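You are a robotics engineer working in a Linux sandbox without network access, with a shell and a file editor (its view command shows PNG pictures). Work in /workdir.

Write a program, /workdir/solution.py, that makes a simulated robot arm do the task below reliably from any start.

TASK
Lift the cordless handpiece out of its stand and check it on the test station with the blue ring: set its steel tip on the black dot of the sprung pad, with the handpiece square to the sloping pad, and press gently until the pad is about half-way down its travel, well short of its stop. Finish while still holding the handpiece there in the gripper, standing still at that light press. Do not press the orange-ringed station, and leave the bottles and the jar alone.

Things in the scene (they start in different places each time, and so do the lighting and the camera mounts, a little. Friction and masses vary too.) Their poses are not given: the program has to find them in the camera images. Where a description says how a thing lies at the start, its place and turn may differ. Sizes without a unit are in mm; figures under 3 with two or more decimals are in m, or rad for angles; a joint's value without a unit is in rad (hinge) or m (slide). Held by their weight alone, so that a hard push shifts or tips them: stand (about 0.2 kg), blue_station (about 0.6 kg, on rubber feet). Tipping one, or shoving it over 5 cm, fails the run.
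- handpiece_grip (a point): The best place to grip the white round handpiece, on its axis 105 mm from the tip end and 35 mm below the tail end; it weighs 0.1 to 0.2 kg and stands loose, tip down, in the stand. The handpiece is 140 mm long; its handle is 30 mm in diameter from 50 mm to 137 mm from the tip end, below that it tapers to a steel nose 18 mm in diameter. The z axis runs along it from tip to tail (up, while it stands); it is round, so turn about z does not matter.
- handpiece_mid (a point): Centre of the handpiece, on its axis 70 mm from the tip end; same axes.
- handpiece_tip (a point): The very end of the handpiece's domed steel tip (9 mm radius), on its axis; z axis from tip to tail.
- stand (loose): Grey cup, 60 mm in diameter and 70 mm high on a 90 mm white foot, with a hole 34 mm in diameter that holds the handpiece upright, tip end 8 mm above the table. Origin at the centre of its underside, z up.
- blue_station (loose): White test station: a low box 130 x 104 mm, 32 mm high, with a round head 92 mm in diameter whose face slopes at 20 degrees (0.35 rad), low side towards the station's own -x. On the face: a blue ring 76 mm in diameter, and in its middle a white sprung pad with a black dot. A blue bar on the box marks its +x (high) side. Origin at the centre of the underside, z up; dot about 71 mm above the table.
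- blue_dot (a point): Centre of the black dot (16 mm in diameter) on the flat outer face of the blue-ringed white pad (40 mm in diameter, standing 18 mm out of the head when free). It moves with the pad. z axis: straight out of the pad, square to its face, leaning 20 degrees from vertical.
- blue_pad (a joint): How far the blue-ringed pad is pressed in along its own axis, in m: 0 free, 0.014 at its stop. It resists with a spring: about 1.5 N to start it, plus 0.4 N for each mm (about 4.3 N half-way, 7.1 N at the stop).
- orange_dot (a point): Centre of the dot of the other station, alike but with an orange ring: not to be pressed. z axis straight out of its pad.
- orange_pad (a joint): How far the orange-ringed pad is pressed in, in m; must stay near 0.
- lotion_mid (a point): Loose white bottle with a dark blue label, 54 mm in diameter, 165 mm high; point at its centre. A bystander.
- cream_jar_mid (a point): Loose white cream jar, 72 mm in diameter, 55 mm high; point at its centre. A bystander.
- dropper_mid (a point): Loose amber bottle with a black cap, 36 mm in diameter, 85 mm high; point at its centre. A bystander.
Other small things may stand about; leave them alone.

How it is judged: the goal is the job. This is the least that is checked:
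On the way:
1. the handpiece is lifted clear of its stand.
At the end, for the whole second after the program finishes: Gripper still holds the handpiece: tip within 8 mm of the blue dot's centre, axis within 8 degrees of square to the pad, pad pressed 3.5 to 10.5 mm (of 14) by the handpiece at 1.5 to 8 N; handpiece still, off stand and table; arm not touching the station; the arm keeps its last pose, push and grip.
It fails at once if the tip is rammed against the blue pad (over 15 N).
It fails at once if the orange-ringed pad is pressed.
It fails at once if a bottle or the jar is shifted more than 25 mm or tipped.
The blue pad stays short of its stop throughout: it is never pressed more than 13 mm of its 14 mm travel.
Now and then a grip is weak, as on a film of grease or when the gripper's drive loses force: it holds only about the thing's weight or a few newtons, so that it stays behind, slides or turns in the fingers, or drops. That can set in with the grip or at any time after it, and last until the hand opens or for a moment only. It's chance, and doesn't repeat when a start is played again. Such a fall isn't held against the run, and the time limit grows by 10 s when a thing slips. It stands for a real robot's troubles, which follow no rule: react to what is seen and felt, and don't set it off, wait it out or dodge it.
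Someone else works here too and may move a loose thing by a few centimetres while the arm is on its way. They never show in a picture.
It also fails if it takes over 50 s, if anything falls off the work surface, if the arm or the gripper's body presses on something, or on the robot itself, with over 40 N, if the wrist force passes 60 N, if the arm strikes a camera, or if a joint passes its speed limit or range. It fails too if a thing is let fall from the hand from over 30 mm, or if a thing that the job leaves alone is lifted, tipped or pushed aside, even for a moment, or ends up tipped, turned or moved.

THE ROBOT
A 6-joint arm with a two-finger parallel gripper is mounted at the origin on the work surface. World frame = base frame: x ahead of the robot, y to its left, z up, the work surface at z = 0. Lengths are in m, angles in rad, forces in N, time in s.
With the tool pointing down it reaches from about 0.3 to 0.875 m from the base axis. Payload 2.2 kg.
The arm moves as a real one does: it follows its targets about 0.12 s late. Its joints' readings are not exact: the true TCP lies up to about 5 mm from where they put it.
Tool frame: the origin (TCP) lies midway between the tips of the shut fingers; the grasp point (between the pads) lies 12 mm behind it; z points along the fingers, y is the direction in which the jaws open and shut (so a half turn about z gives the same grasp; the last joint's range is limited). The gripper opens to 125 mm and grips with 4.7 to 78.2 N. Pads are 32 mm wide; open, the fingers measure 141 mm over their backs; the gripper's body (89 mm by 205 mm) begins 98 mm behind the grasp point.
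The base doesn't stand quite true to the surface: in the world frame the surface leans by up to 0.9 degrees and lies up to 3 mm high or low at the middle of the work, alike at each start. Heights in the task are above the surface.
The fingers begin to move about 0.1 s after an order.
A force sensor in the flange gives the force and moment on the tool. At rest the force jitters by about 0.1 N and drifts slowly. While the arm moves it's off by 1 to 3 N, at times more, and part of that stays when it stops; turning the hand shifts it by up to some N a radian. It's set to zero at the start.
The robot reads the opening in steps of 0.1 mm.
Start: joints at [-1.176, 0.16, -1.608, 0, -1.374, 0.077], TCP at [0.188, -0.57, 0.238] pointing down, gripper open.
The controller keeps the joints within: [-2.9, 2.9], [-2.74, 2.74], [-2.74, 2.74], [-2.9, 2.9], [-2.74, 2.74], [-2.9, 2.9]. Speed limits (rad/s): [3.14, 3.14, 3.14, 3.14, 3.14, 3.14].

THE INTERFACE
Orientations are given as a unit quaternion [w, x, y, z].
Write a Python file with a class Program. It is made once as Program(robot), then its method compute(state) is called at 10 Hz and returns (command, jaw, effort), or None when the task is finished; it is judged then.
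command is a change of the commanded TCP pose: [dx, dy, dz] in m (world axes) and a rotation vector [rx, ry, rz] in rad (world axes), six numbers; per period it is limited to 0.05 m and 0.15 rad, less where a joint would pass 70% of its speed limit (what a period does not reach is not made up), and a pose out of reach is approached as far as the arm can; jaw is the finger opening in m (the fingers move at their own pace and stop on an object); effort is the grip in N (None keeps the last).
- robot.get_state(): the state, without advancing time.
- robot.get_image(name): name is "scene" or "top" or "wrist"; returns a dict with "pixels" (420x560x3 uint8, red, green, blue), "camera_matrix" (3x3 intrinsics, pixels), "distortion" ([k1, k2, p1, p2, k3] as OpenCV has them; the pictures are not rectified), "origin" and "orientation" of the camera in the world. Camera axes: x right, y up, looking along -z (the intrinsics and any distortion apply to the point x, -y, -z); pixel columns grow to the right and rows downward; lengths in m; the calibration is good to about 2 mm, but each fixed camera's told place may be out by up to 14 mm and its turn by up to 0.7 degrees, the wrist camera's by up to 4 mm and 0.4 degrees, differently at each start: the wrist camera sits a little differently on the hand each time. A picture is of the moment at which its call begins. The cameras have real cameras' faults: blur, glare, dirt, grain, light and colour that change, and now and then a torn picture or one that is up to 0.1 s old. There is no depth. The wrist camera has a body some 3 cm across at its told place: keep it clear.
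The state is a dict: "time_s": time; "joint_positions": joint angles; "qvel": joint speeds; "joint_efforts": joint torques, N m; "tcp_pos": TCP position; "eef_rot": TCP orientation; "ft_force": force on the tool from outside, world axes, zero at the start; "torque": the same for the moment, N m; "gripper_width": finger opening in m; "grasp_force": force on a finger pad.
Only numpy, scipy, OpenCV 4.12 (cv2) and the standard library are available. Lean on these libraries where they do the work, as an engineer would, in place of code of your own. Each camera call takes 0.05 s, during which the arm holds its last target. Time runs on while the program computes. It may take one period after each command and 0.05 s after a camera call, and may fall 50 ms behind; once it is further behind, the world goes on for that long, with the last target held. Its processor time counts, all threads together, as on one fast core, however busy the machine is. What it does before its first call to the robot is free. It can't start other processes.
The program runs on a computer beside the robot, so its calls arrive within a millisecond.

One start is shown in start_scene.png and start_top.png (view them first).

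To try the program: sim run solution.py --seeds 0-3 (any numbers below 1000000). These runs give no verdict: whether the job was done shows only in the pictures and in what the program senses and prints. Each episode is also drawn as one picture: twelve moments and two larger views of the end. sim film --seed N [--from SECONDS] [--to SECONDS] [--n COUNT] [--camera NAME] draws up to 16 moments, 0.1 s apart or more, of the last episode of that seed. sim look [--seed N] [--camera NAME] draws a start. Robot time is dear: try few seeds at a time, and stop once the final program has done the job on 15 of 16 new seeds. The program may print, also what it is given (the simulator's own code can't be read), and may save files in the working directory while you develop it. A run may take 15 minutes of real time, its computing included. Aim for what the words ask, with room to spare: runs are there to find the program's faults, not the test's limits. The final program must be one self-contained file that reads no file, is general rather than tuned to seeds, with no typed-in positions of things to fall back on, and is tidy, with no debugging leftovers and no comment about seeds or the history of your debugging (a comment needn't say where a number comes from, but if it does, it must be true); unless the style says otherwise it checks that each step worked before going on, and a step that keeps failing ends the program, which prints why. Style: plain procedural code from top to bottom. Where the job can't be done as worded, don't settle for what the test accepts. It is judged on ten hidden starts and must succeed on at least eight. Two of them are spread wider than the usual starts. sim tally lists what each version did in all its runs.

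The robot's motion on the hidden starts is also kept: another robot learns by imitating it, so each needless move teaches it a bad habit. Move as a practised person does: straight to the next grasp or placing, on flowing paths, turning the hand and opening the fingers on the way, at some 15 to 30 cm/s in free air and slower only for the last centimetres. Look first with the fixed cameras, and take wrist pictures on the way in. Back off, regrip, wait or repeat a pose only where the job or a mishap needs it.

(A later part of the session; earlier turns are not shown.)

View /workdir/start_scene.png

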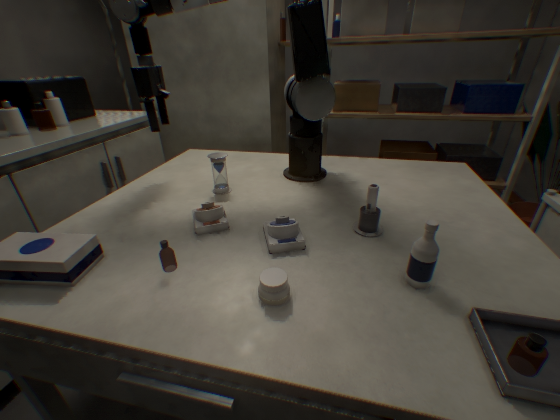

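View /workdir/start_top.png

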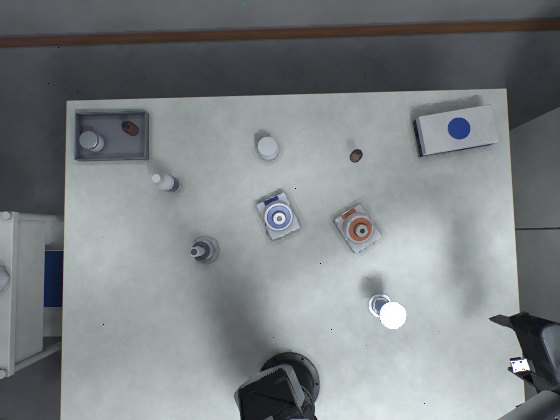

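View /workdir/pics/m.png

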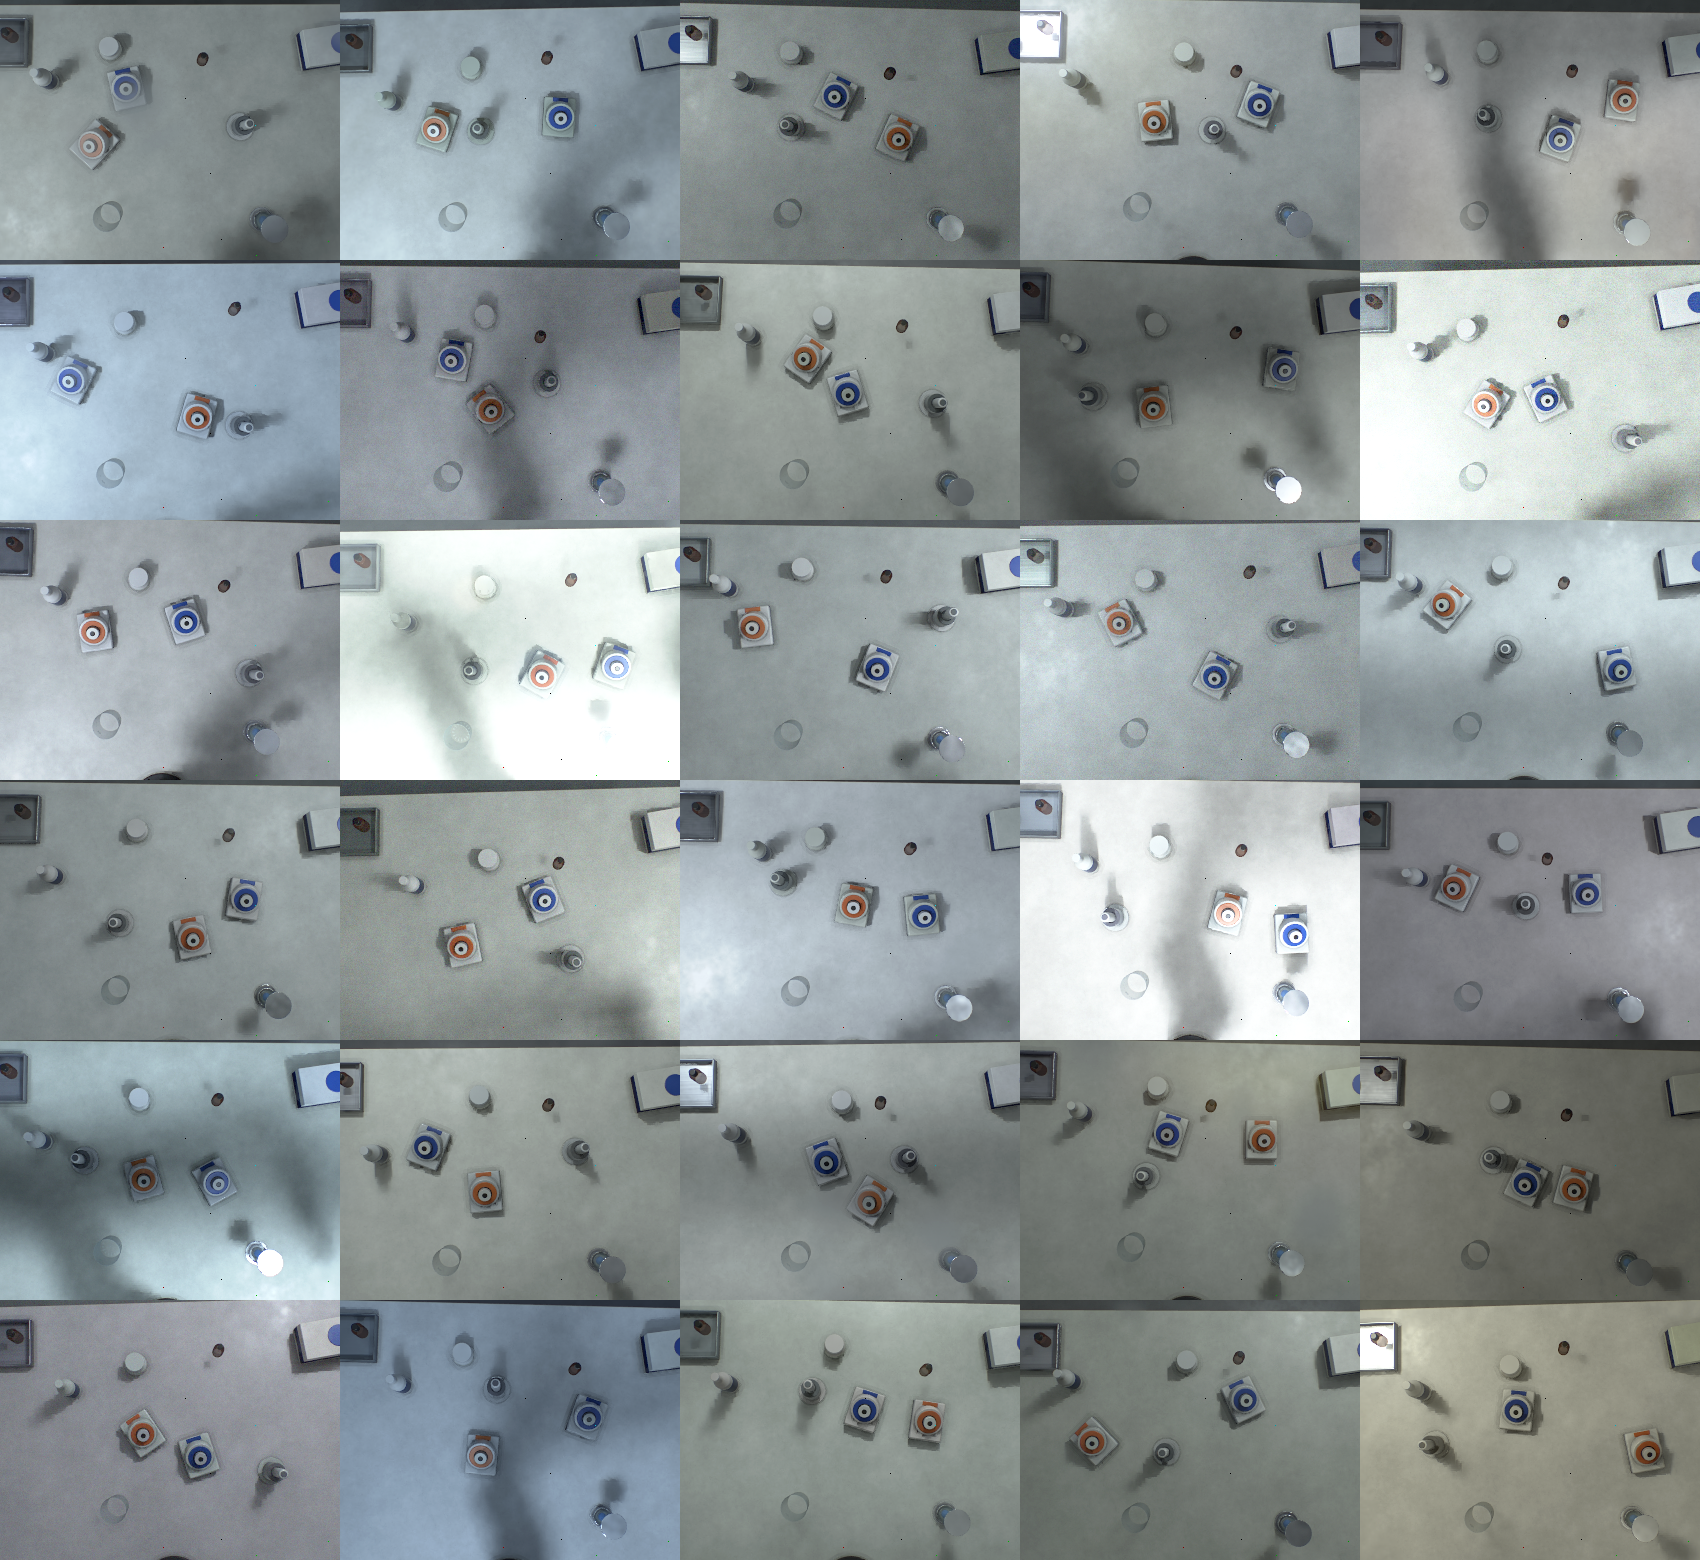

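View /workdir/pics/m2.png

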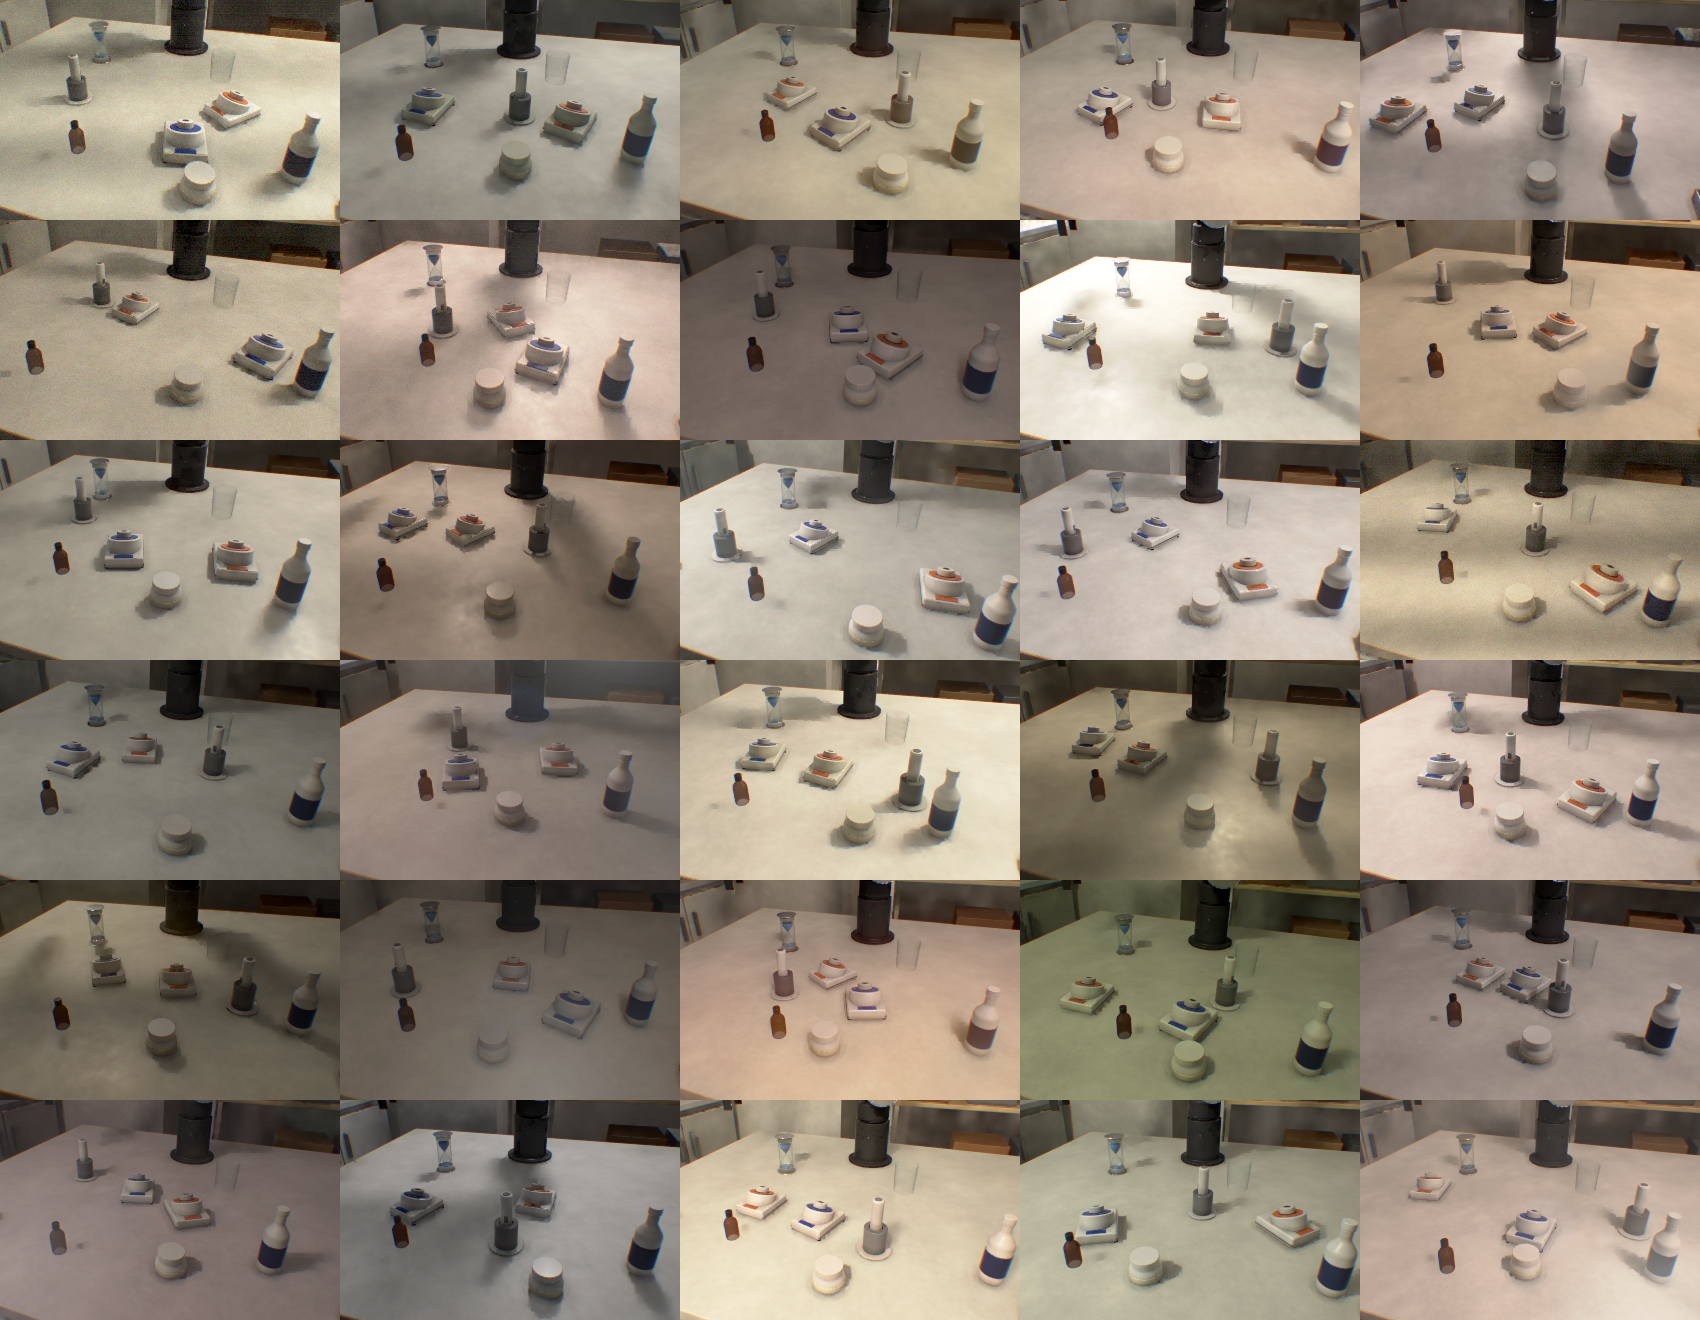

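```bash
cd /workdir; cat > dev/vis0.py <<'E'
import numpy as np, cv2
from scipy.spatial.transform import Rotation
def rot(q): return Rotation.from_quat(q,scalar_first=True).as_matrix()
def view(img):
    return dict(px=img['pixels'],K=np.array(img['camera_matrix']),D=np.array(img['distortion']),o=np.array(img['origin']),R=rot(img['orientation'])*[1,-1,-1])
def project(v,P):
    c=(np.asarray(P).reshape(-1,3)-v['o'])@v['R']
    xy=c[:,:2]/c[:,2:]; r2=(xy**2).sum(1,keepdims=True)
    xy=xy*(1+v['D'][0]*r2+v['D'][1]*r2**2)
    return xy*np.diag(v['K'])[:2]+v['K'][:2,2]
def ray(v,uv):
    xy=cv2.undistortPoints(np.array(uv,float).reshape(-1,1,2),v['K'],v['D']).reshape(-1,2)
    return np.c_[xy,np.ones(len(xy))]@v['R'].T
def onplane(v,uv,z):
    d=ray(v,uv); return v['o']+d*((z-v['o'][2])/d[:,2:])
A=np.linspace(0,2*np.pi,32,endpoint=False)
def circ(r,z): return np.c_[r*np.cos(A),r*np.sin(A),np.full(len(A),z)]
def cyl(r,z0,z1): return np.vstack([circ(r,z0),circ(r,z1)])
STAND=[(circ(.045,.005),1.),(cyl(.03,.005,.07),.3),(cyl(.015,.07,.146),1.1),(circ(.009,.148),.45)]
RY=Rotation.from_euler('y',-.35).as_matrix()
def face(P): return P@RY.T+[0,0,.071]
RING=[(face(circ(.046,-.018)),0),(face(circ(.038,-.018)),1.),(face(cyl(.02,-.018,0)),0)]
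LOTION=[(cyl(.027,0,.02),1.),(cyl(.027,.02,.085),.25),(cyl(.027,.085,.11),1.),(cyl(.012,.11,.165),1.)]
def paint(v,parts,pos,bg,margin=3):
    uv=[project(v,p+pos) for p,_ in parts]; a=np.vstack(uv)
    lo=np.floor(a.min(0)).astype(int)-margin; hi=np.ceil(a.max(0)).astype(int)+margin
    t=np.full(((hi-lo)[::-1]+1),int(bg*200),np.uint8)
    for u,(_,s) in zip(uv,parts):
        cv2.fillConvexPoly(t,cv2.convexHull(np.round((u-lo)*16).astype(np.int32)),int(s*200),cv2.LINE_AA,4)
    return cv2.GaussianBlur(t.astype(np.float32),(0,0),.7),lo
def scoremap(v,ch,parts,bg,xs,ys,z,tile=20):
    S=np.full((len(xs),len(ys)),-1.)
    ch=cv2.copyMakeBorder(ch,100,100,100,100,cv2.BORDER_REPLICATE)
    for i in range(0,len(xs),tile):
        for j in range(0,len(ys),tile):
            X,Y=np.meshgrid(xs[i:i+tile],ys[j:j+tile],indexing='ij')
            c=np.array([X.mean(),Y.mean(),0])
            t,lo=paint(v,parts,c,bg)
            d=project(v,np.c_[X.ravel(),Y.ravel(),np.full(X.size,z)])-project(v,c+[0,0,z])+lo+100
            a=np.floor(d.min(0)).astype(int); b=np.ceil(d.max(0)).astype(int)+t.shape[::-1]+1
            if (a<0).any() or (b>ch.shape[::-1]).any(): continue
            m=cv2.matchTemplate(ch[a[1]:b[1],a[0]:b[0]],t,cv2.TM_CCOEFF_NORMED)
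            d=(d-a).astype(np.float32).reshape(*X.shape,2)
            S[i:i+tile,j:j+tile]=cv2.remap(m,d,None,cv2.INTER_LINEAR)
    return S
def grey(v): return cv2.cvtColor(v['px'],cv2.COLOR_RGB2GRAY).astype(np.float32)
def blue(v):
    p=cv2.GaussianBlur(v['px'].astype(np.float32),(0,0),.7)+10
    return np.log(p[...,2]/(p[...,0]*.5+p[...,1]*.5))
xs=np.arange(.26,.9,.004); ys=np.arange(-.48,.48,.004)
def peaks(S,n=2):
    S=S.copy();out=[]
    for _ in range(n):
        i,j=np.unravel_index(S.argmax(),S.shape); out.append((xs[i],ys[j],S[i,j])); S[max(i-15,0):i+15,max(j-15,0):j+15]=-1
    return np.array(out)
def findstand(t,s):
    a=scoremap(t,grey(t),STAND,.9,xs,ys,.08); b=scoremap(s,grey(s),STAND,.9,xs,ys,.06)
    return a,b,a+cv2.dilate(b,np.ones((17,13),np.uint8))
if __name__=='__main__':
  import pickle,time
  np.set_printoptions(precision=3,suppress=True,linewidth=200)
  for k in range(32):
    d=pickle.load(open(f'/workdir/data/s{k}.pkl','rb')); t=view(d['top'][0]); s=view(d['scene'][0])
    t0=time.time(); a,b,c=findstand(t,s); r=scoremap(t,blue(t),RING,0,xs,ys,.06)
    print(k,peaks(a).ravel(),peaks(b).ravel(),peaks(c).ravel(),peaks(r).ravel(),round(time.time()-t0,2))
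E
python3 dev/vis0.py
```

```text
0 [ 0.548 -0.24   0.645  0.852  0.14   0.515] [ 0.656  0.388  0.626  0.516 -0.256  0.575] [ 0.548 -0.24   1.22   0.7    0.376  1.021] [0.704 0.388 0.589 0.664 0.132 0.569] 0.2
1 [0.528 0.116 0.572 0.624 0.392 0.518] [ 0.804  0.124  0.63   0.612 -0.348  0.598] [0.528 0.116 1.146 0.792 0.116 1.098] [ 0.552 -0.144  0.85   0.696 -0.32   0.452] 0.2
2 [0.788 0.168 0.534 0.688 0.336 0.506] [0.54  0.192 0.678 0.656 0.352 0.625] [0.548 0.192 1.17  0.788 0.168 1.134] [0.644 0.044 0.807 0.688 0.348 0.44 ] 0.19
3 [ 0.512 -0.064  0.516  0.736  0.004  0.484] [ 0.516 -0.052  0.757  0.656  0.4    0.673] [ 0.512 -0.064  1.273  0.66   0.38   1.136] [ 0.592 -0.212  0.834  0.508 -0.068  0.398] 0.19
4 [0.572 0.156 0.652 0.704 0.308 0.551] [0.816 0.164 0.681 0.556 0.152 0.661] [0.572 0.156 1.312 0.704 0.308 1.119] [ 0.492 -0.08   0.822  0.704  0.32   0.524] 0.19
5 [ 0.4   -0.232  0.661  0.796 -0.244  0.511] [ 0.772  0.132  0.686  0.396 -0.248  0.678] [ 0.4   -0.232  1.34   0.784  0.096  1.131] [0.548 0.312 0.806 0.648 0.4   0.569] 0.19
6 [ 0.56  -0.136  0.623  0.708  0.324  0.581] [ 0.812  0.084  0.742  0.564 -0.132  0.572] [ 0.56  -0.136  1.195  0.84   0.06   1.135] [0.616 0.176 0.762 0.708 0.336 0.486] 0.19
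7 [ 0.74   0.104  0.592  0.492 -0.26   0.591] [ 0.48  -0.248  0.824  0.684  0.352  0.794] [ 0.492 -0.26   1.415  0.688  0.34   1.308] [0.508 0.02  0.847 0.692 0.348 0.637] 0.19
8 [0.504 0.3   0.665 0.664 0.344 0.58 ] [0.528 0.3   0.646 0.792 0.116 0.625] [0.504 0.3   1.311 0.664 0.344 1.158] [ 0.592 -0.324  0.819  0.664  0.352  0.468] 0.19
9 [ 0.38  -0.308  0.636  0.508 -0.048  0.578] [ 0.364 -0.308  0.646  0.54   0.108  0.603] [ 0.38  -0.308  1.282  0.788 -0.128  1.038] [ 0.508 -0.048  0.821  0.672  0.356  0.461] 0.19
10 [ 0.432 -0.284  0.617  0.792  0.064  0.488] [ 0.772  0.112  0.664  0.436 -0.272  0.647] [ 0.432 -0.284  1.264  0.672  0.356  1.069] [ 0.588 -0.06   0.792  0.668  0.368  0.593] 0.2
11 [ 0.456  0.14   0.629  0.324 -0.28   0.587] [0.78  0.1   0.704 0.62  0.344 0.607] [0.608 0.348 1.168 0.456 0.14  1.139] [ 0.456 -0.324  0.783  0.608  0.36   0.54 ] 0.2
12 [ 0.468 -0.08   0.53   0.728  0.392  0.475] [ 0.736  0.392  0.647  0.796 -0.4    0.619] [ 0.728  0.392  1.122  0.64  -0.308  1.029] [ 0.464 -0.084  0.849  0.732  0.404  0.507] 0.19
13 [ 0.604 -0.296  0.695  0.444 -0.064  0.595] [ 0.576 -0.3    0.707  0.78   0.132  0.653] [ 0.604 -0.296  1.401  0.768  0.128  1.126] [ 0.44  -0.064  0.834  0.676  0.432  0.46 ] 0.19
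14 [ 0.756  0.108  0.554  0.448 -0.288  0.55 ] [0.712 0.38  0.737 0.512 0.072 0.725] [0.504 0.076 1.266 0.704 0.384 1.251] [ 0.444 -0.284  0.833  0.704  0.392  0.562] 0.19
15 [0.472 0.192 0.625 0.624 0.396 0.547] [0.628 0.396 0.744 0.48  0.184 0.696] [0.472 0.192 1.321 0.624 0.396 1.292] [ 0.548 -0.224  0.884  0.62   0.412  0.537] 0.2
16 [0.62  0.308 0.561 0.416 0.156 0.496] [0.76  0.112 0.664 0.648 0.332 0.643] [ 0.62   0.308  1.203  0.372 -0.156  1.109] [ 0.556 -0.104  0.812  0.62   0.32   0.498] 0.2
17 [ 0.488 -0.204  0.524  0.6    0.252  0.503] [ 0.788  0.132  0.688  0.308 -0.4    0.67 ] [0.752 0.116 1.119 0.6   0.252 1.062] [ 0.484 -0.204  0.859  0.324 -0.284  0.363] 0.2
18 [ 0.26  -0.292  0.634  0.484  0.272  0.588] [ 0.524 -0.276  0.605  0.496  0.272  0.589] [0.484 0.272 1.177 0.652 0.352 1.11 ] [ 0.432 -0.312  0.829  0.652  0.36   0.574] 0.21
19 [ 0.56   0.016  0.593  0.6   -0.184  0.506] [0.62  0.36  0.669 0.536 0.004 0.633] [0.56  0.016 1.226 0.644 0.36  1.07 ] [ 0.592 -0.18   0.855  0.552  0.016  0.663] 0.22
20 [0.548 0.264 0.683 0.48  0.056 0.551] [0.548 0.268 0.695 0.612 0.396 0.683] [0.548 0.264 1.378 0.804 0.116 1.103] [ 0.464 -0.18   0.67   0.604  0.396  0.571] 0.21
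21 [ 0.772  0.08   0.725  0.26  -0.284  0.586] [ 0.576  0.4    0.782  0.584 -0.252  0.764] [ 0.608 -0.232  1.326  0.604  0.412  1.293] [ 0.62   0.26   0.848  0.596 -0.22   0.675] 0.22
22 [ 0.56  -0.172  0.56   0.54   0.08   0.555] [ 0.552 -0.156  0.816  0.636  0.384  0.752] [ 0.56  -0.172  1.376  0.636  0.368  1.222] [0.54  0.084 0.859 0.636 0.384 0.631] 0.21
23 [ 0.62   0.068  0.56   0.612 -0.248  0.51 ] [0.484 0.152 0.789 0.684 0.364 0.757] [0.488 0.144 1.271 0.692 0.344 1.212] [0.62  0.068 0.845 0.692 0.352 0.539] 0.21
24 [0.476 0.048 0.571 0.632 0.384 0.509] [0.648 0.384 0.662 0.568 0.144 0.647] [0.632 0.384 1.172 0.556 0.16  1.116] [0.472 0.048 0.811 0.632 0.4   0.58 ] 0.21
25 [ 0.412 -0.096  0.579  0.36  -0.336  0.521] [ 0.364 -0.328  0.73   0.656  0.324  0.73 ] [ 0.36  -0.336  1.251  0.636  0.312  1.202] [ 0.404 -0.096  0.822  0.636  0.324  0.434] 0.21
26 [0.648 0.056 0.63  0.648 0.364 0.548] [0.816 0.18  0.755 0.652 0.376 0.61 ] [0.824 0.172 1.194 0.648 0.056 1.178] [ 0.54  -0.24   0.772  0.648  0.372  0.517] 0.21
27 [ 0.764  0.068  0.623  0.26  -0.304  0.607] [0.656 0.152 0.797 0.656 0.424 0.771] [0.648 0.14  1.288 0.66  0.408 1.286] [ 0.576 -0.036  0.856  0.656  0.416  0.553] 0.21
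28 [ 0.46   0.108  0.533  0.808 -0.424  0.493] [ 0.704  0.424  0.666  0.788 -0.396  0.616] [ 0.688  0.42   1.111  0.808 -0.424  1.105] [ 0.632 -0.148  0.829  0.456  0.104  0.593] 0.21
29 [ 0.26  -0.3    0.548  0.588  0.06   0.52 ] [ 0.5    0.324  0.661  0.804 -0.12   0.592] [ 0.484  0.328  1.128  0.82  -0.096  1.044] [0.584 0.06  0.866 0.656 0.376 0.47 ] 0.21
30 [0.692 0.348 0.554 0.58  0.244 0.548] [ 0.78  -0.416  0.633  0.684 -0.056  0.577] [0.58  0.244 1.123 0.692 0.348 1.123] [0.576 0.24  0.786 0.696 0.356 0.49 ] 0.21
31 [ 0.636 -0.176  0.641  0.676  0.324  0.584] [ 0.652  0.32   0.672  0.784 -0.204  0.592] [ 0.676  0.324  1.256  0.636 -0.176  1.176] [0.584 0.    0.835 0.684 0.332 0.41 ] 0.21
```

```bash
cd /workdir; cat > dev/ex1.py <<'E'
import numpy as np, pickle
from scipy.spatial.transform import Rotation as Ro
def rot(q): return Ro.from_quat(q,scalar_first=True).as_matrix()
def down(yaw): return Ro.from_euler('z',yaw).as_matrix()@np.diag([1.,-1,-1])
def script(r):
    log=[];imgs=[]
    st=r.get_state(); P=st['tcp_pos'].copy(); R=rot(st['eef_rot'])
    def go(p,Rn,T,jaw=.08,pic=0,eff=None):
        nonlocal P,R,st
        p0,R0=P.copy(),R.copy(); w=Ro.from_matrix(Rn@R0.T).as_rotvec(); n=int(round(T*10))
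        for i in range(1,n+1):
            s=i/n; s=s*s*(3-2*s)
            pn=p0+(np.array(p)-p0)*s; Rq=Ro.from_rotvec(w*s).as_matrix()@R0
            c=np.r_[pn-P,Ro.from_matrix(Rq@R.T).as_rotvec()]; P,R=pn,Rq
            st=yield c,jaw,eff
            log.append((P.copy(),R.copy(),st))
            if pic and (n-i)%pic==0: imgs.append((r.get_state(),r.get_image('wrist')))
    yield from go(P,R,1,.125)
    S=np.array([.514,-.060,0])
    yield from go(S+[0,0,.25],down(0),2.5,pic=4)
    yield from go(P,R,.8,pic=4)
    yield from go(S+[0,0,.18],down(0),1,pic=5)
    yield from go(P,R,.8,pic=4)
    B=np.array([.592,-.212,0]); 
    Rb=Ro.from_euler('z',-.35).as_matrix()@Ro.from_euler('y',-.35).as_matrix()@down(0)
    yield from go(B+[0,0,.071]-Rb[:,2]*.16,Rb,1.5,pic=5)
    yield from go(P,R,.8,pic=4)
    yield from go(B+[0,0,.071]-Rb[:,2]*.10,Rb,2.,pic=0)
    yield from go(P,R,1.5,pic=8)
    pickle.dump((log,imgs),open('/workdir/data/ex1.pkl','wb'))
class Program:
    def __init__(s,r): s.g=script(r); s.f=True
    def compute(s,st):
        try:
            if s.f: s.f=False; return next(s.g)
            return s.g.send(st)
        except StopIteration: return None
E
sim run dev/ex1.py --seeds 3; python3 - <<'E'
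import pickle,cv2,numpy as np
from scipy.spatial.transform import Rotation as Ro
np.set_printoptions(precision=2,suppress=True,linewidth=200)
log,imgs=pickle.load(open('/workdir/data/ex1.pkl','rb'))
for P,R,st in log: print('%.2f'%st['time_s'],P*1e3,(st['tcp_pos']-P)*1e3,np.degrees(Ro.from_matrix(Ro.from_quat(st['eef_rot'],scalar_first=True).as_matrix()@R.T).as_rotvec()),st['ft_force'],round(st['gripper_width'],4))
print(len(imgs))
ims=[i['pixels'][...,::-1] for s,i in imgs]
sel=[3,4,5,8,12,13,14,17,19]
cv2.imwrite('/workdir/pics/m.png',np.vstack([np.hstack([ims[k] for k in sel[i*3:i*3+3]]) for i in range(3)]))
E
```

View /workdir/pics/m.png

```text
seed 3: ran (14.2 s)
  peaks (forces smoothed over 0.04 s; joint_speed as a share of its limit): {'wrist_N': 4.15, 'joint_speed': 0.24}; upsets: ['blue_station was moved 25 mm at 3.0 s']
seed 3 drawn, picture: /workdir/pics/film_37_3.png
1 run
0.10 [ 186.24 -564.3   229.39] [-0.19  0.27 -0.42] [ 0.05  0.02 -0.01] [-0.75 -0.22 -1.08] 0.125
0.20 [ 186.24 -564.3   229.39] [-0.07  0.07 -0.1 ] [ 0.01  0.01 -0.  ] [-0.58 -0.35 -0.01] 0.125
0.30 [ 186.24 -564.3   229.39] [-0.14  0.22 -0.34] [ 0.04  0.01 -0.01] [-0.84  0.45 -1.09] 0.125
0.40 [ 186.24 -564.3   229.39] [-0.1   0.1  -0.18] [ 0.02  0.01 -0.  ] [-0.28 -0.18 -0.59] 0.125
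0.50 [ 186.24 -564.3   229.39] [-0.12  0.18 -0.28] [ 0.03  0.01 -0.01] [-0.41 -0.59 -0.76] 0.125
0.60 [ 186.24 -564.3   229.39] [-0.1   0.14 -0.22] [ 0.02  0.01 -0.  ] [-0.38 -0.11 -0.62] 0.125
0.70 [ 186.24 -564.3   229.39] [-0.12  0.15 -0.24] [ 0.03  0.01 -0.01] [-0.16 -0.58 -0.68] 0.125
0.80 [ 186.24 -564.3   229.39] [-0.1   0.15 -0.23] [ 0.03  0.01 -0.  ] [-0.05 -0.47 -1.31] 0.125
0.90 [ 186.24 -564.3   229.39] [-0.11  0.15 -0.24] [ 0.03  0.01 -0.  ] [-0.09 -0.27 -1.21] 0.125
1.00 [ 186.24 -564.3   229.39] [-0.11  0.17 -0.25] [ 0.03  0.01 -0.01] [-0.08 -0.46 -1.34] 0.125
1.10 [ 187.77 -561.94  229.48] [-1.64 -2.22 -0.29] [ 0.02  0.01 -0.34] [-0.03 -0.68 -1.45] 0.125
1.25 [ 192.19 -555.13  229.76] [-4.1  -9.29  3.88] [-0.4  -0.09 -0.93] [-1.12 -1.51 -0.49] 0.0951
1.35 [ 199.26 -544.26  230.21] [ -7.02 -15.42   6.15] [-0.61 -0.15 -1.6 ] [-1.11 -2.08  0.14] 0.0819
1.45 [ 208.72 -529.7   230.8 ] [ -9.24 -20.     7.23] [-0.72 -0.21 -2.16] [ 0.16 -1.58 -0.63] 0.0803
1.55 [ 220.32 -511.85  231.53] [-11.14 -23.92   7.95] [-0.79 -0.27 -2.65] [-0.54 -2.42 -1.39] 0.08
1.70 [ 233.81 -491.1   232.38] [-10.72 -25.15   9.26] [-0.97 -0.36 -2.65] [-1.48 -3.05  0.98] 0.08
1.80 [ 248.94 -467.83  233.33] [-14.67 -30.49   7.98] [-0.83 -0.36 -3.48] [ 0.11 -1.6  -1.76] 0.08
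1.90 [ 265.44 -442.43  234.37] [-16.72 -33.96   8.31] [-0.88 -0.41 -3.93] [-1.03 -1.89 -2.88] 0.08
2.00 [ 283.09 -415.28  235.48] [-17.59 -36.62   8.62] [-0.95 -0.53 -4.22] [-1.8  -0.26  0.19] 0.08
2.15 [ 301.61 -386.79  236.64] [-15.19 -33.78   9.51] [-0.99 -0.7  -3.78] [-3.93 -4.02  0.55] 0.08
2.25 [ 320.76 -357.32  237.85] [-18.7  -38.49   8.41] [-0.84 -0.68 -4.52] [ 0.14  0.12 -0.67] 0.08
2.35 [ 340.29 -327.27  239.08] [-19.53 -40.14   8.79] [-0.82 -0.77 -4.74] [-0.31  1.6  -1.18] 0.08
2.45 [ 359.95 -297.03  240.31] [-19.67 -40.55   9.04] [-0.78 -0.86 -4.79] [-2.3  -0.88 -0.16] 0.08
2.60 [ 379.47 -266.98  241.54] [-16.18 -35.04   9.6 ] [-0.74 -0.97 -3.95] [-3.5  -3.52 -1.58] 0.08
2.70 [ 398.63 -237.51  242.74] [-18.84 -38.74   8.85] [-0.61 -0.97 -4.51] [-0.8   0.58 -3.17] 0.08
2.80 [ 417.15 -209.01  243.91] [-18.43 -38.46   8.98] [-0.54 -1.06 -4.47] [-0.99 -0.45 -1.19] 0.08
2.90 [ 434.79 -181.87  245.02] [-18.93 -36.24   7.95] [-0.39 -0.97 -4.26] [-3.32  0.93 -3.41] 0.08
3.05 [ 451.3  -156.47  246.06] [-15.09 -29.61   8.57] [-0.37 -1.   -3.31] [-4.73 -3.93 -0.82] 0.08
3.15 [ 466.42 -133.2   247.01] [-16.45 -31.2    8.27] [-0.26 -0.99 -3.6 ] [-3.57  1.04 -1.13] 0.08
3.25 [ 479.91 -112.45  247.86] [-15.26 -28.97   8.4 ] [-0.18 -0.98 -3.32] [-1.23 -0.48 -2.22] 0.08
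3.35 [491.51 -94.6  248.59] [-13.63 -25.65   8.42] [-0.11 -0.93 -2.87] [-1.95 -0.3  -2.02] 0.08
3.50 [500.97 -80.04 249.18] [ -9.5  -18.95   8.47] [-0.09 -0.89 -1.91] [-4.16 -1.92 -1.13] 0.08
3.60 [508.04 -69.17 249.63] [ -8.11 -18.17   8.65] [-0.07 -0.91 -1.77] [-2.76  0.68 -0.7 ] 0.08
3.70 [512.47 -62.36 249.9 ] [ -4.86 -14.27   8.7 ] [-0.04 -0.93 -1.23] [-1.25  0.94 -1.14] 0.08
3.80 [514. -60. 250.] [-1.53 -9.38  8.66] [-0.03 -0.91 -0.55] [-1.21  1.51 -1.36] 0.08
3.95 [514. -60. 250.] [ 0.74 -5.97  8.84] [-0.04 -0.9  -0.05] [-1.95  0.37 -1.19] 0.08
4.05 [514. -60. 250.] [ 0.9  -6.12  9.04] [-0.07 -0.91 -0.03] [-2.47  0.04 -1.02] 0.08
4.15 [514. -60. 250.] [ 0.96 -6.09  9.1 ] [-0.07 -0.92 -0.02] [-2.28  0.07 -1.08] 0.08
4.25 [514. -60. 250.] [ 1.03 -6.1   9.17] [-0.07 -0.93 -0.02] [-2.45  0.41 -0.96] 0.08
4.40 [514. -60. 250.] [ 1.3  -5.94  9.19] [-0.07 -0.95 -0.  ] [-2.58 -0.09 -0.61] 0.08
4.50 [514. -60. 250.] [ 1.27 -5.81  9.09] [-0.07 -0.94  0.01] [-2.96 -0.19 -0.74] 0.08
4.60 [514. -60. 250.] [ 1.29 -5.74  9.08] [-0.07 -0.94  0.02] [-2.73 -0.43 -0.52] 0.08
4.70 [514. -60. 250.] [ 1.29 -5.71  9.06] [-0.07 -0.94  0.02] [-2.92  0.1  -0.4 ] 0.08
4.85 [514.   -60.   248.04] [ 1.47 -5.7  11.01] [-0.07 -0.96  0.02] [-3.19  0.25 -1.08] 0.08
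4.95 [514.   -60.   242.72] [ 2.93 -5.79 15.79] [-0.08 -1.15  0.02] [-3.19 -0.03 -0.42] 0.08
5.05 [514.   -60.   234.88] [ 2.97 -5.75 18.78] [-0.08 -1.16  0.03] [-1.51 -0.3  -0.66] 0.08
5.15 [514.   -60.   225.36] [ 1.97 -5.72 19.69] [-0.07 -1.01  0.03] [-2.1  -0.02 -0.65] 0.08
5.25 [514. -60. 215.] [ 1.54 -5.7  20.3 ] [-0.07 -0.95  0.03] [-1.97 -0.96 -0.39] 0.08
5.40 [514.   -60.   204.64] [ 0.54 -5.69 18.02] [-0.06 -0.81  0.02] [-2.68  0.13 -0.51] 0.08
5.50 [514.   -60.   195.12] [ 2.19 -5.74 20.33] [-0.08 -1.05  0.03] [-2.02 -0.29 -0.87] 0.08
5.60 [514.   -60.   187.28] [ 1.13 -5.67 17.98] [-0.06 -0.9   0.03] [-2.06  0.02 -1.43] 0.08
5.70 [514.   -60.   181.96] [ 0.85 -5.67 15.14] [-0.06 -0.86  0.03] [-2.39  0.99 -0.54] 0.08
5.80 [514. -60. 180.] [ 0.88 -5.67 11.77] [-0.06 -0.86  0.02] [-1.93 -0.15 -1.64] 0.08
5.95 [514. -60. 180.] [ 1.25 -5.7   9.37] [-0.07 -0.92  0.03] [-2.18  0.07 -1.47] 0.08
6.05 [514. -60. 180.] [ 1.63 -5.71  9.51] [-0.07 -0.98  0.03] [-2.27  0.45 -0.84] 0.08
6.15 [514. -60. 180.] [ 1.54 -5.7   9.41] [-0.07 -0.97  0.03] [-2.36  0.72 -1.2 ] 0.08
6.25 [514. -60. 180.] [ 1.6  -5.72  9.48] [-0.07 -0.97  0.03] [-2.34  0.38 -0.67] 0.08
6.40 [514. -60. 180.] [ 1.28 -5.69  9.16] [-0.07 -0.94  0.03] [-1.95  0.63 -1.  ] 0.08
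6.50 [514. -60. 180.] [ 1.3  -5.7   9.19] [-0.07 -0.94  0.03] [-2.05  0.7  -0.81] 0.08
6.60 [514. -60. 180.] [ 1.28 -5.71  9.15] [-0.07 -0.94  0.03] [-2.19  0.66 -0.55] 0.08
6.70 [514. -60. 180.] [ 1.29 -5.69  9.17] [-0.07 -0.94  0.03] [-2.17  0.57 -0.38] 0.08
6.85 [514.34 -61.7  180.53] [ 1.12 -4.02  8.58] [-0.03 -0.72  0.28] [-2.39  0.51 -0.68] 0.08
6.95 [515.29 -66.47 182.01] [0.3  0.24 6.57] [ 0.1  -0.18  0.79] [-2.35  1.26 -1.73] 0.08
7.05 [516.75 -73.85 184.3 ] [-0.24  3.23  5.77] [0.17 0.24 1.22] [-1.26  0.88 -1.27] 0.08
7.15 [518.64 -83.36 187.24] [-0.55  5.1   5.63] [0.18 0.56 1.56] [-0.69  1.11 -2.67] 0.08
7.25 [520.86 -94.53 190.71] [-0.99  6.6   5.39] [0.19 0.83 1.81] [-1.9   0.65 -1.15] 0.08
7.40 [ 523.31 -106.88  194.54] [-0.82  5.83  6.07] [0.15 0.72 1.71] [-1.56  1.79 -1.81] 0.08
7.50 [ 525.91 -119.94  198.59] [-1.57  8.39  4.55] [0.19 1.17 2.08] [-0.43  0.62 -1.23] 0.08
7.60 [ 528.55 -133.24  202.71] [-1.69  8.87  4.61] [0.16 1.26 2.18] [-2.32  0.21 -0.83] 0.08
7.70 [ 531.15 -146.31  206.76] [-1.71  8.65  4.85] [0.12 1.24 2.15] [-2.18 -0.42 -1.47] 0.08
7.80 [ 533.6  -158.66  210.59] [-1.67  7.96  5.04] [0.07 1.17 2.05] [-2.51 -1.9  -0.77] 0.08
7.95 [ 535.82 -169.83  214.06] [-1.02  4.89  6.06] [-0.02  0.69  1.57] [-1.6   1.67 -0.6 ] 0.08
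8.05 [ 537.71 -179.34  217.  ] [-0.95  5.13  5.56] [-0.04  0.75  1.59] [-1.46 -0.3  -1.28] 0.08
8.15 [ 539.18 -186.72  219.29] [-0.65  3.14  6.26] [-0.13  0.47  1.31] [-1.63  0.16 -1.27] 0.08
8.25 [ 540.13 -191.49  220.77] [-0.19  0.35  7.21] [-0.21  0.07  0.91] [-2.33  0.68 -1.51] 0.08
8.35 [ 540.46 -193.19  221.3 ] [ 0.41 -2.93  8.21] [-0.31 -0.4   0.42] [-1.43 -0.06 -0.98] 0.08
8.50 [ 540.46 -193.19  221.3 ] [ 1.09 -5.34  8.93] [-0.37 -0.8   0.04] [-2.08  0.36 -1.78] 0.08
8.60 [ 540.46 -193.19  221.3 ] [ 1.29 -5.4   8.96] [-0.37 -0.83  0.02] [-1.77  0.77 -2.01] 0.08
8.70 [ 540.46 -193.19  221.3 ] [ 1.35 -5.47  8.99] [-0.37 -0.84  0.01] [-1.91  0.76 -1.94] 0.08
8.80 [ 540.46 -193.19  221.3 ] [ 1.34 -5.47  8.97] [-0.37 -0.84  0.01] [-1.88  0.93 -1.92] 0.08
8.95 [ 540.46 -193.19  221.3 ] [ 1.31 -5.47  8.98] [-0.38 -0.84  0.01] [-1.97  0.84 -1.82] 0.08
9.05 [ 540.46 -193.19  221.3 ] [ 1.35 -5.5   9.1 ] [-0.38 -0.86  0.01] [-1.81  1.01 -2.07] 0.08
9.15 [ 540.46 -193.19  221.3 ] [ 1.31 -5.57  9.11] [-0.38 -0.86  0.01] [-1.76  0.6  -1.78] 0.08
9.25 [ 540.46 -193.19  221.3 ] [ 1.28 -5.68  9.12] [-0.38 -0.86 -0.01] [-2.08  0.79 -1.73] 0.08
9.40 [ 540.6  -193.24  220.89] [ 1.13 -5.67  9.53] [-0.38 -0.86 -0.01] [-2.12  0.71 -1.72] 0.08
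9.50 [ 541.   -193.38  219.72] [ 1.13 -5.64 10.81] [-0.4  -0.93 -0.01] [-1.66  0.28 -0.95] 0.08
9.60 [ 541.64 -193.62  217.88] [ 0.99 -5.52 11.98] [-0.41 -0.96 -0.  ] [-2.    0.45 -0.78] 0.08
9.70 [ 542.47 -193.92  215.44] [ 0.56 -5.36 12.23] [-0.39 -0.92 -0.  ] [-2.1   0.07 -0.82] 0.08
9.80 [ 543.48 -194.29  212.49] [ 0.25 -5.32 12.45] [-0.39 -0.88  0.  ] [-1.91  0.45 -0.77] 0.08
9.90 [ 544.64 -194.71  209.13] [ 0.08 -5.24 12.77] [-0.39 -0.87  0.  ] [-1.73 -0.13 -0.52] 0.08
10.00 [ 545.91 -195.18  205.42] [-0.08 -5.19 13.05] [-0.38 -0.86 -0.  ] [-1.6   0.28 -1.34] 0.08
10.10 [ 547.27 -195.67  201.46] [-0.19 -5.15 13.31] [-0.38 -0.85 -0.  ] [-1.21  0.71 -1.23] 0.08
10.20 [ 548.68 -196.19  197.33] [-0.26 -5.11 13.51] [-0.38 -0.85 -0.  ] [-2.03  0.11 -0.99] 0.08
10.30 [ 550.13 -196.71  193.12] [-0.31 -5.09 13.61] [-0.38 -0.85 -0.  ] [-2.15 -0.34 -0.64] 0.08
10.40 [ 551.57 -197.24  188.91] [-0.31 -5.09 13.65] [-0.38 -0.85 -0.  ] [-1.86  0.93 -1.75] 0.08
10.50 [ 552.99 -197.76  184.78] [-0.3  -5.09 13.56] [-0.38 -0.84 -0.  ] [-2.51  0.24 -0.14] 0.08
10.60 [ 554.34 -198.25  180.82] [-0.24 -5.12 13.4 ] [-0.38 -0.85 -0.  ] [-1.79  0.18 -1.29] 0.08
10.70 [ 555.61 -198.72  177.11] [-0.17 -5.14 13.15] [-0.38 -0.84 -0.  ] [-1.31 -0.07 -1.5 ] 0.08
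10.80 [ 556.77 -199.14  173.74] [-0.03 -5.19 12.83] [-0.38 -0.85 -0.  ] [-1.97  0.45 -0.96] 0.08
10.90 [ 557.78 -199.51  170.8 ] [ 0.1  -5.24 12.37] [-0.38 -0.84 -0.  ] [-1.98  0.02 -1.21] 0.08
11.00 [ 558.62 -199.81  168.36] [ 0.29 -5.31 11.86] [-0.38 -0.85 -0.  ] [-1.01 -0.01 -1.33] 0.08
11.10 [ 559.25 -200.04  166.52] [ 0.5  -5.38 11.24] [-0.38 -0.85 -0.  ] [-1.33  0.24 -1.38] 0.08
11.20 [ 559.65 -200.19  165.35] [ 0.74 -5.47 10.53] [-0.38 -0.85 -0.  ] [-1.43  0.72 -1.08] 0.08
11.30 [ 559.79 -200.24  164.94] [ 1.01 -5.57  9.72] [-0.38 -0.85 -0.  ] [-1.87 -0.07 -1.99] 0.08
11.40 [ 559.79 -200.24  164.94] [ 1.22 -5.65  9.25] [-0.38 -0.85 -0.  ] [-1.71  0.34 -1.65] 0.08
11.50 [ 559.79 -200.24  164.94] [ 1.33 -5.66  9.25] [-0.39 -0.87  0.  ] [-2.06  0.47 -1.69] 0.08
11.60 [ 559.79 -200.24  164.94] [ 1.36 -5.68  9.26] [-0.39 -0.87 -0.  ] [-2.05  0.09 -1.66] 0.08
11.70 [ 559.79 -200.24  164.94] [ 1.36 -5.68  9.27] [-0.39 -0.87 -0.  ] [-2.01  0.17 -1.56] 0.08
11.80 [ 559.79 -200.24  164.94] [ 1.37 -5.67  9.27] [-0.39 -0.87  0.  ] [-2.17  0.38 -1.69] 0.08
11.90 [ 559.79 -200.24  164.94] [ 1.37 -5.69  9.27] [-0.39 -0.87 -0.  ] [-2.08  0.18 -1.72] 0.08
12.00 [ 559.79 -200.24  164.94] [ 1.36 -5.67  9.24] [-0.39 -0.87 -0.  ] [-1.85  0.44 -1.62] 0.08
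12.15 [ 559.79 -200.24  164.94] [ 1.31 -5.66  9.1 ] [-0.38 -0.86  0.  ] [-1.95  0.21 -1.65] 0.08
12.25 [ 559.79 -200.24  164.94] [ 1.32 -5.66  9.11] [-0.38 -0.86 -0.  ] [-1.71  0.17 -1.65] 0.08
12.35 [ 559.79 -200.24  164.94] [ 1.31 -5.67  9.11] [-0.38 -0.86 -0.  ] [-1.7   0.33 -1.57] 0.08
12.45 [ 559.79 -200.24  164.94] [ 1.31 -5.67  9.11] [-0.38 -0.86 -0.  ] [-1.83  0.07 -1.5 ] 0.08
12.55 [ 559.79 -200.24  164.94] [ 1.17 -5.62  8.95] [-0.38 -0.84 -0.  ] [-2.    0.32 -1.46] 0.08
12.65 [ 559.79 -200.24  164.94] [ 1.11 -5.61  8.86] [-0.38 -0.83 -0.  ] [-1.65  0.41 -1.72] 0.08
12.75 [ 559.79 -200.24  164.94] [ 1.12 -5.62  8.88] [-0.38 -0.84 -0.  ] [-1.74  0.09 -1.57] 0.08
12.85 [ 559.79 -200.24  164.94] [ 1.12 -5.62  8.88] [-0.38 -0.84 -0.  ] [-1.78  0.31 -1.68] 0.08
20
```

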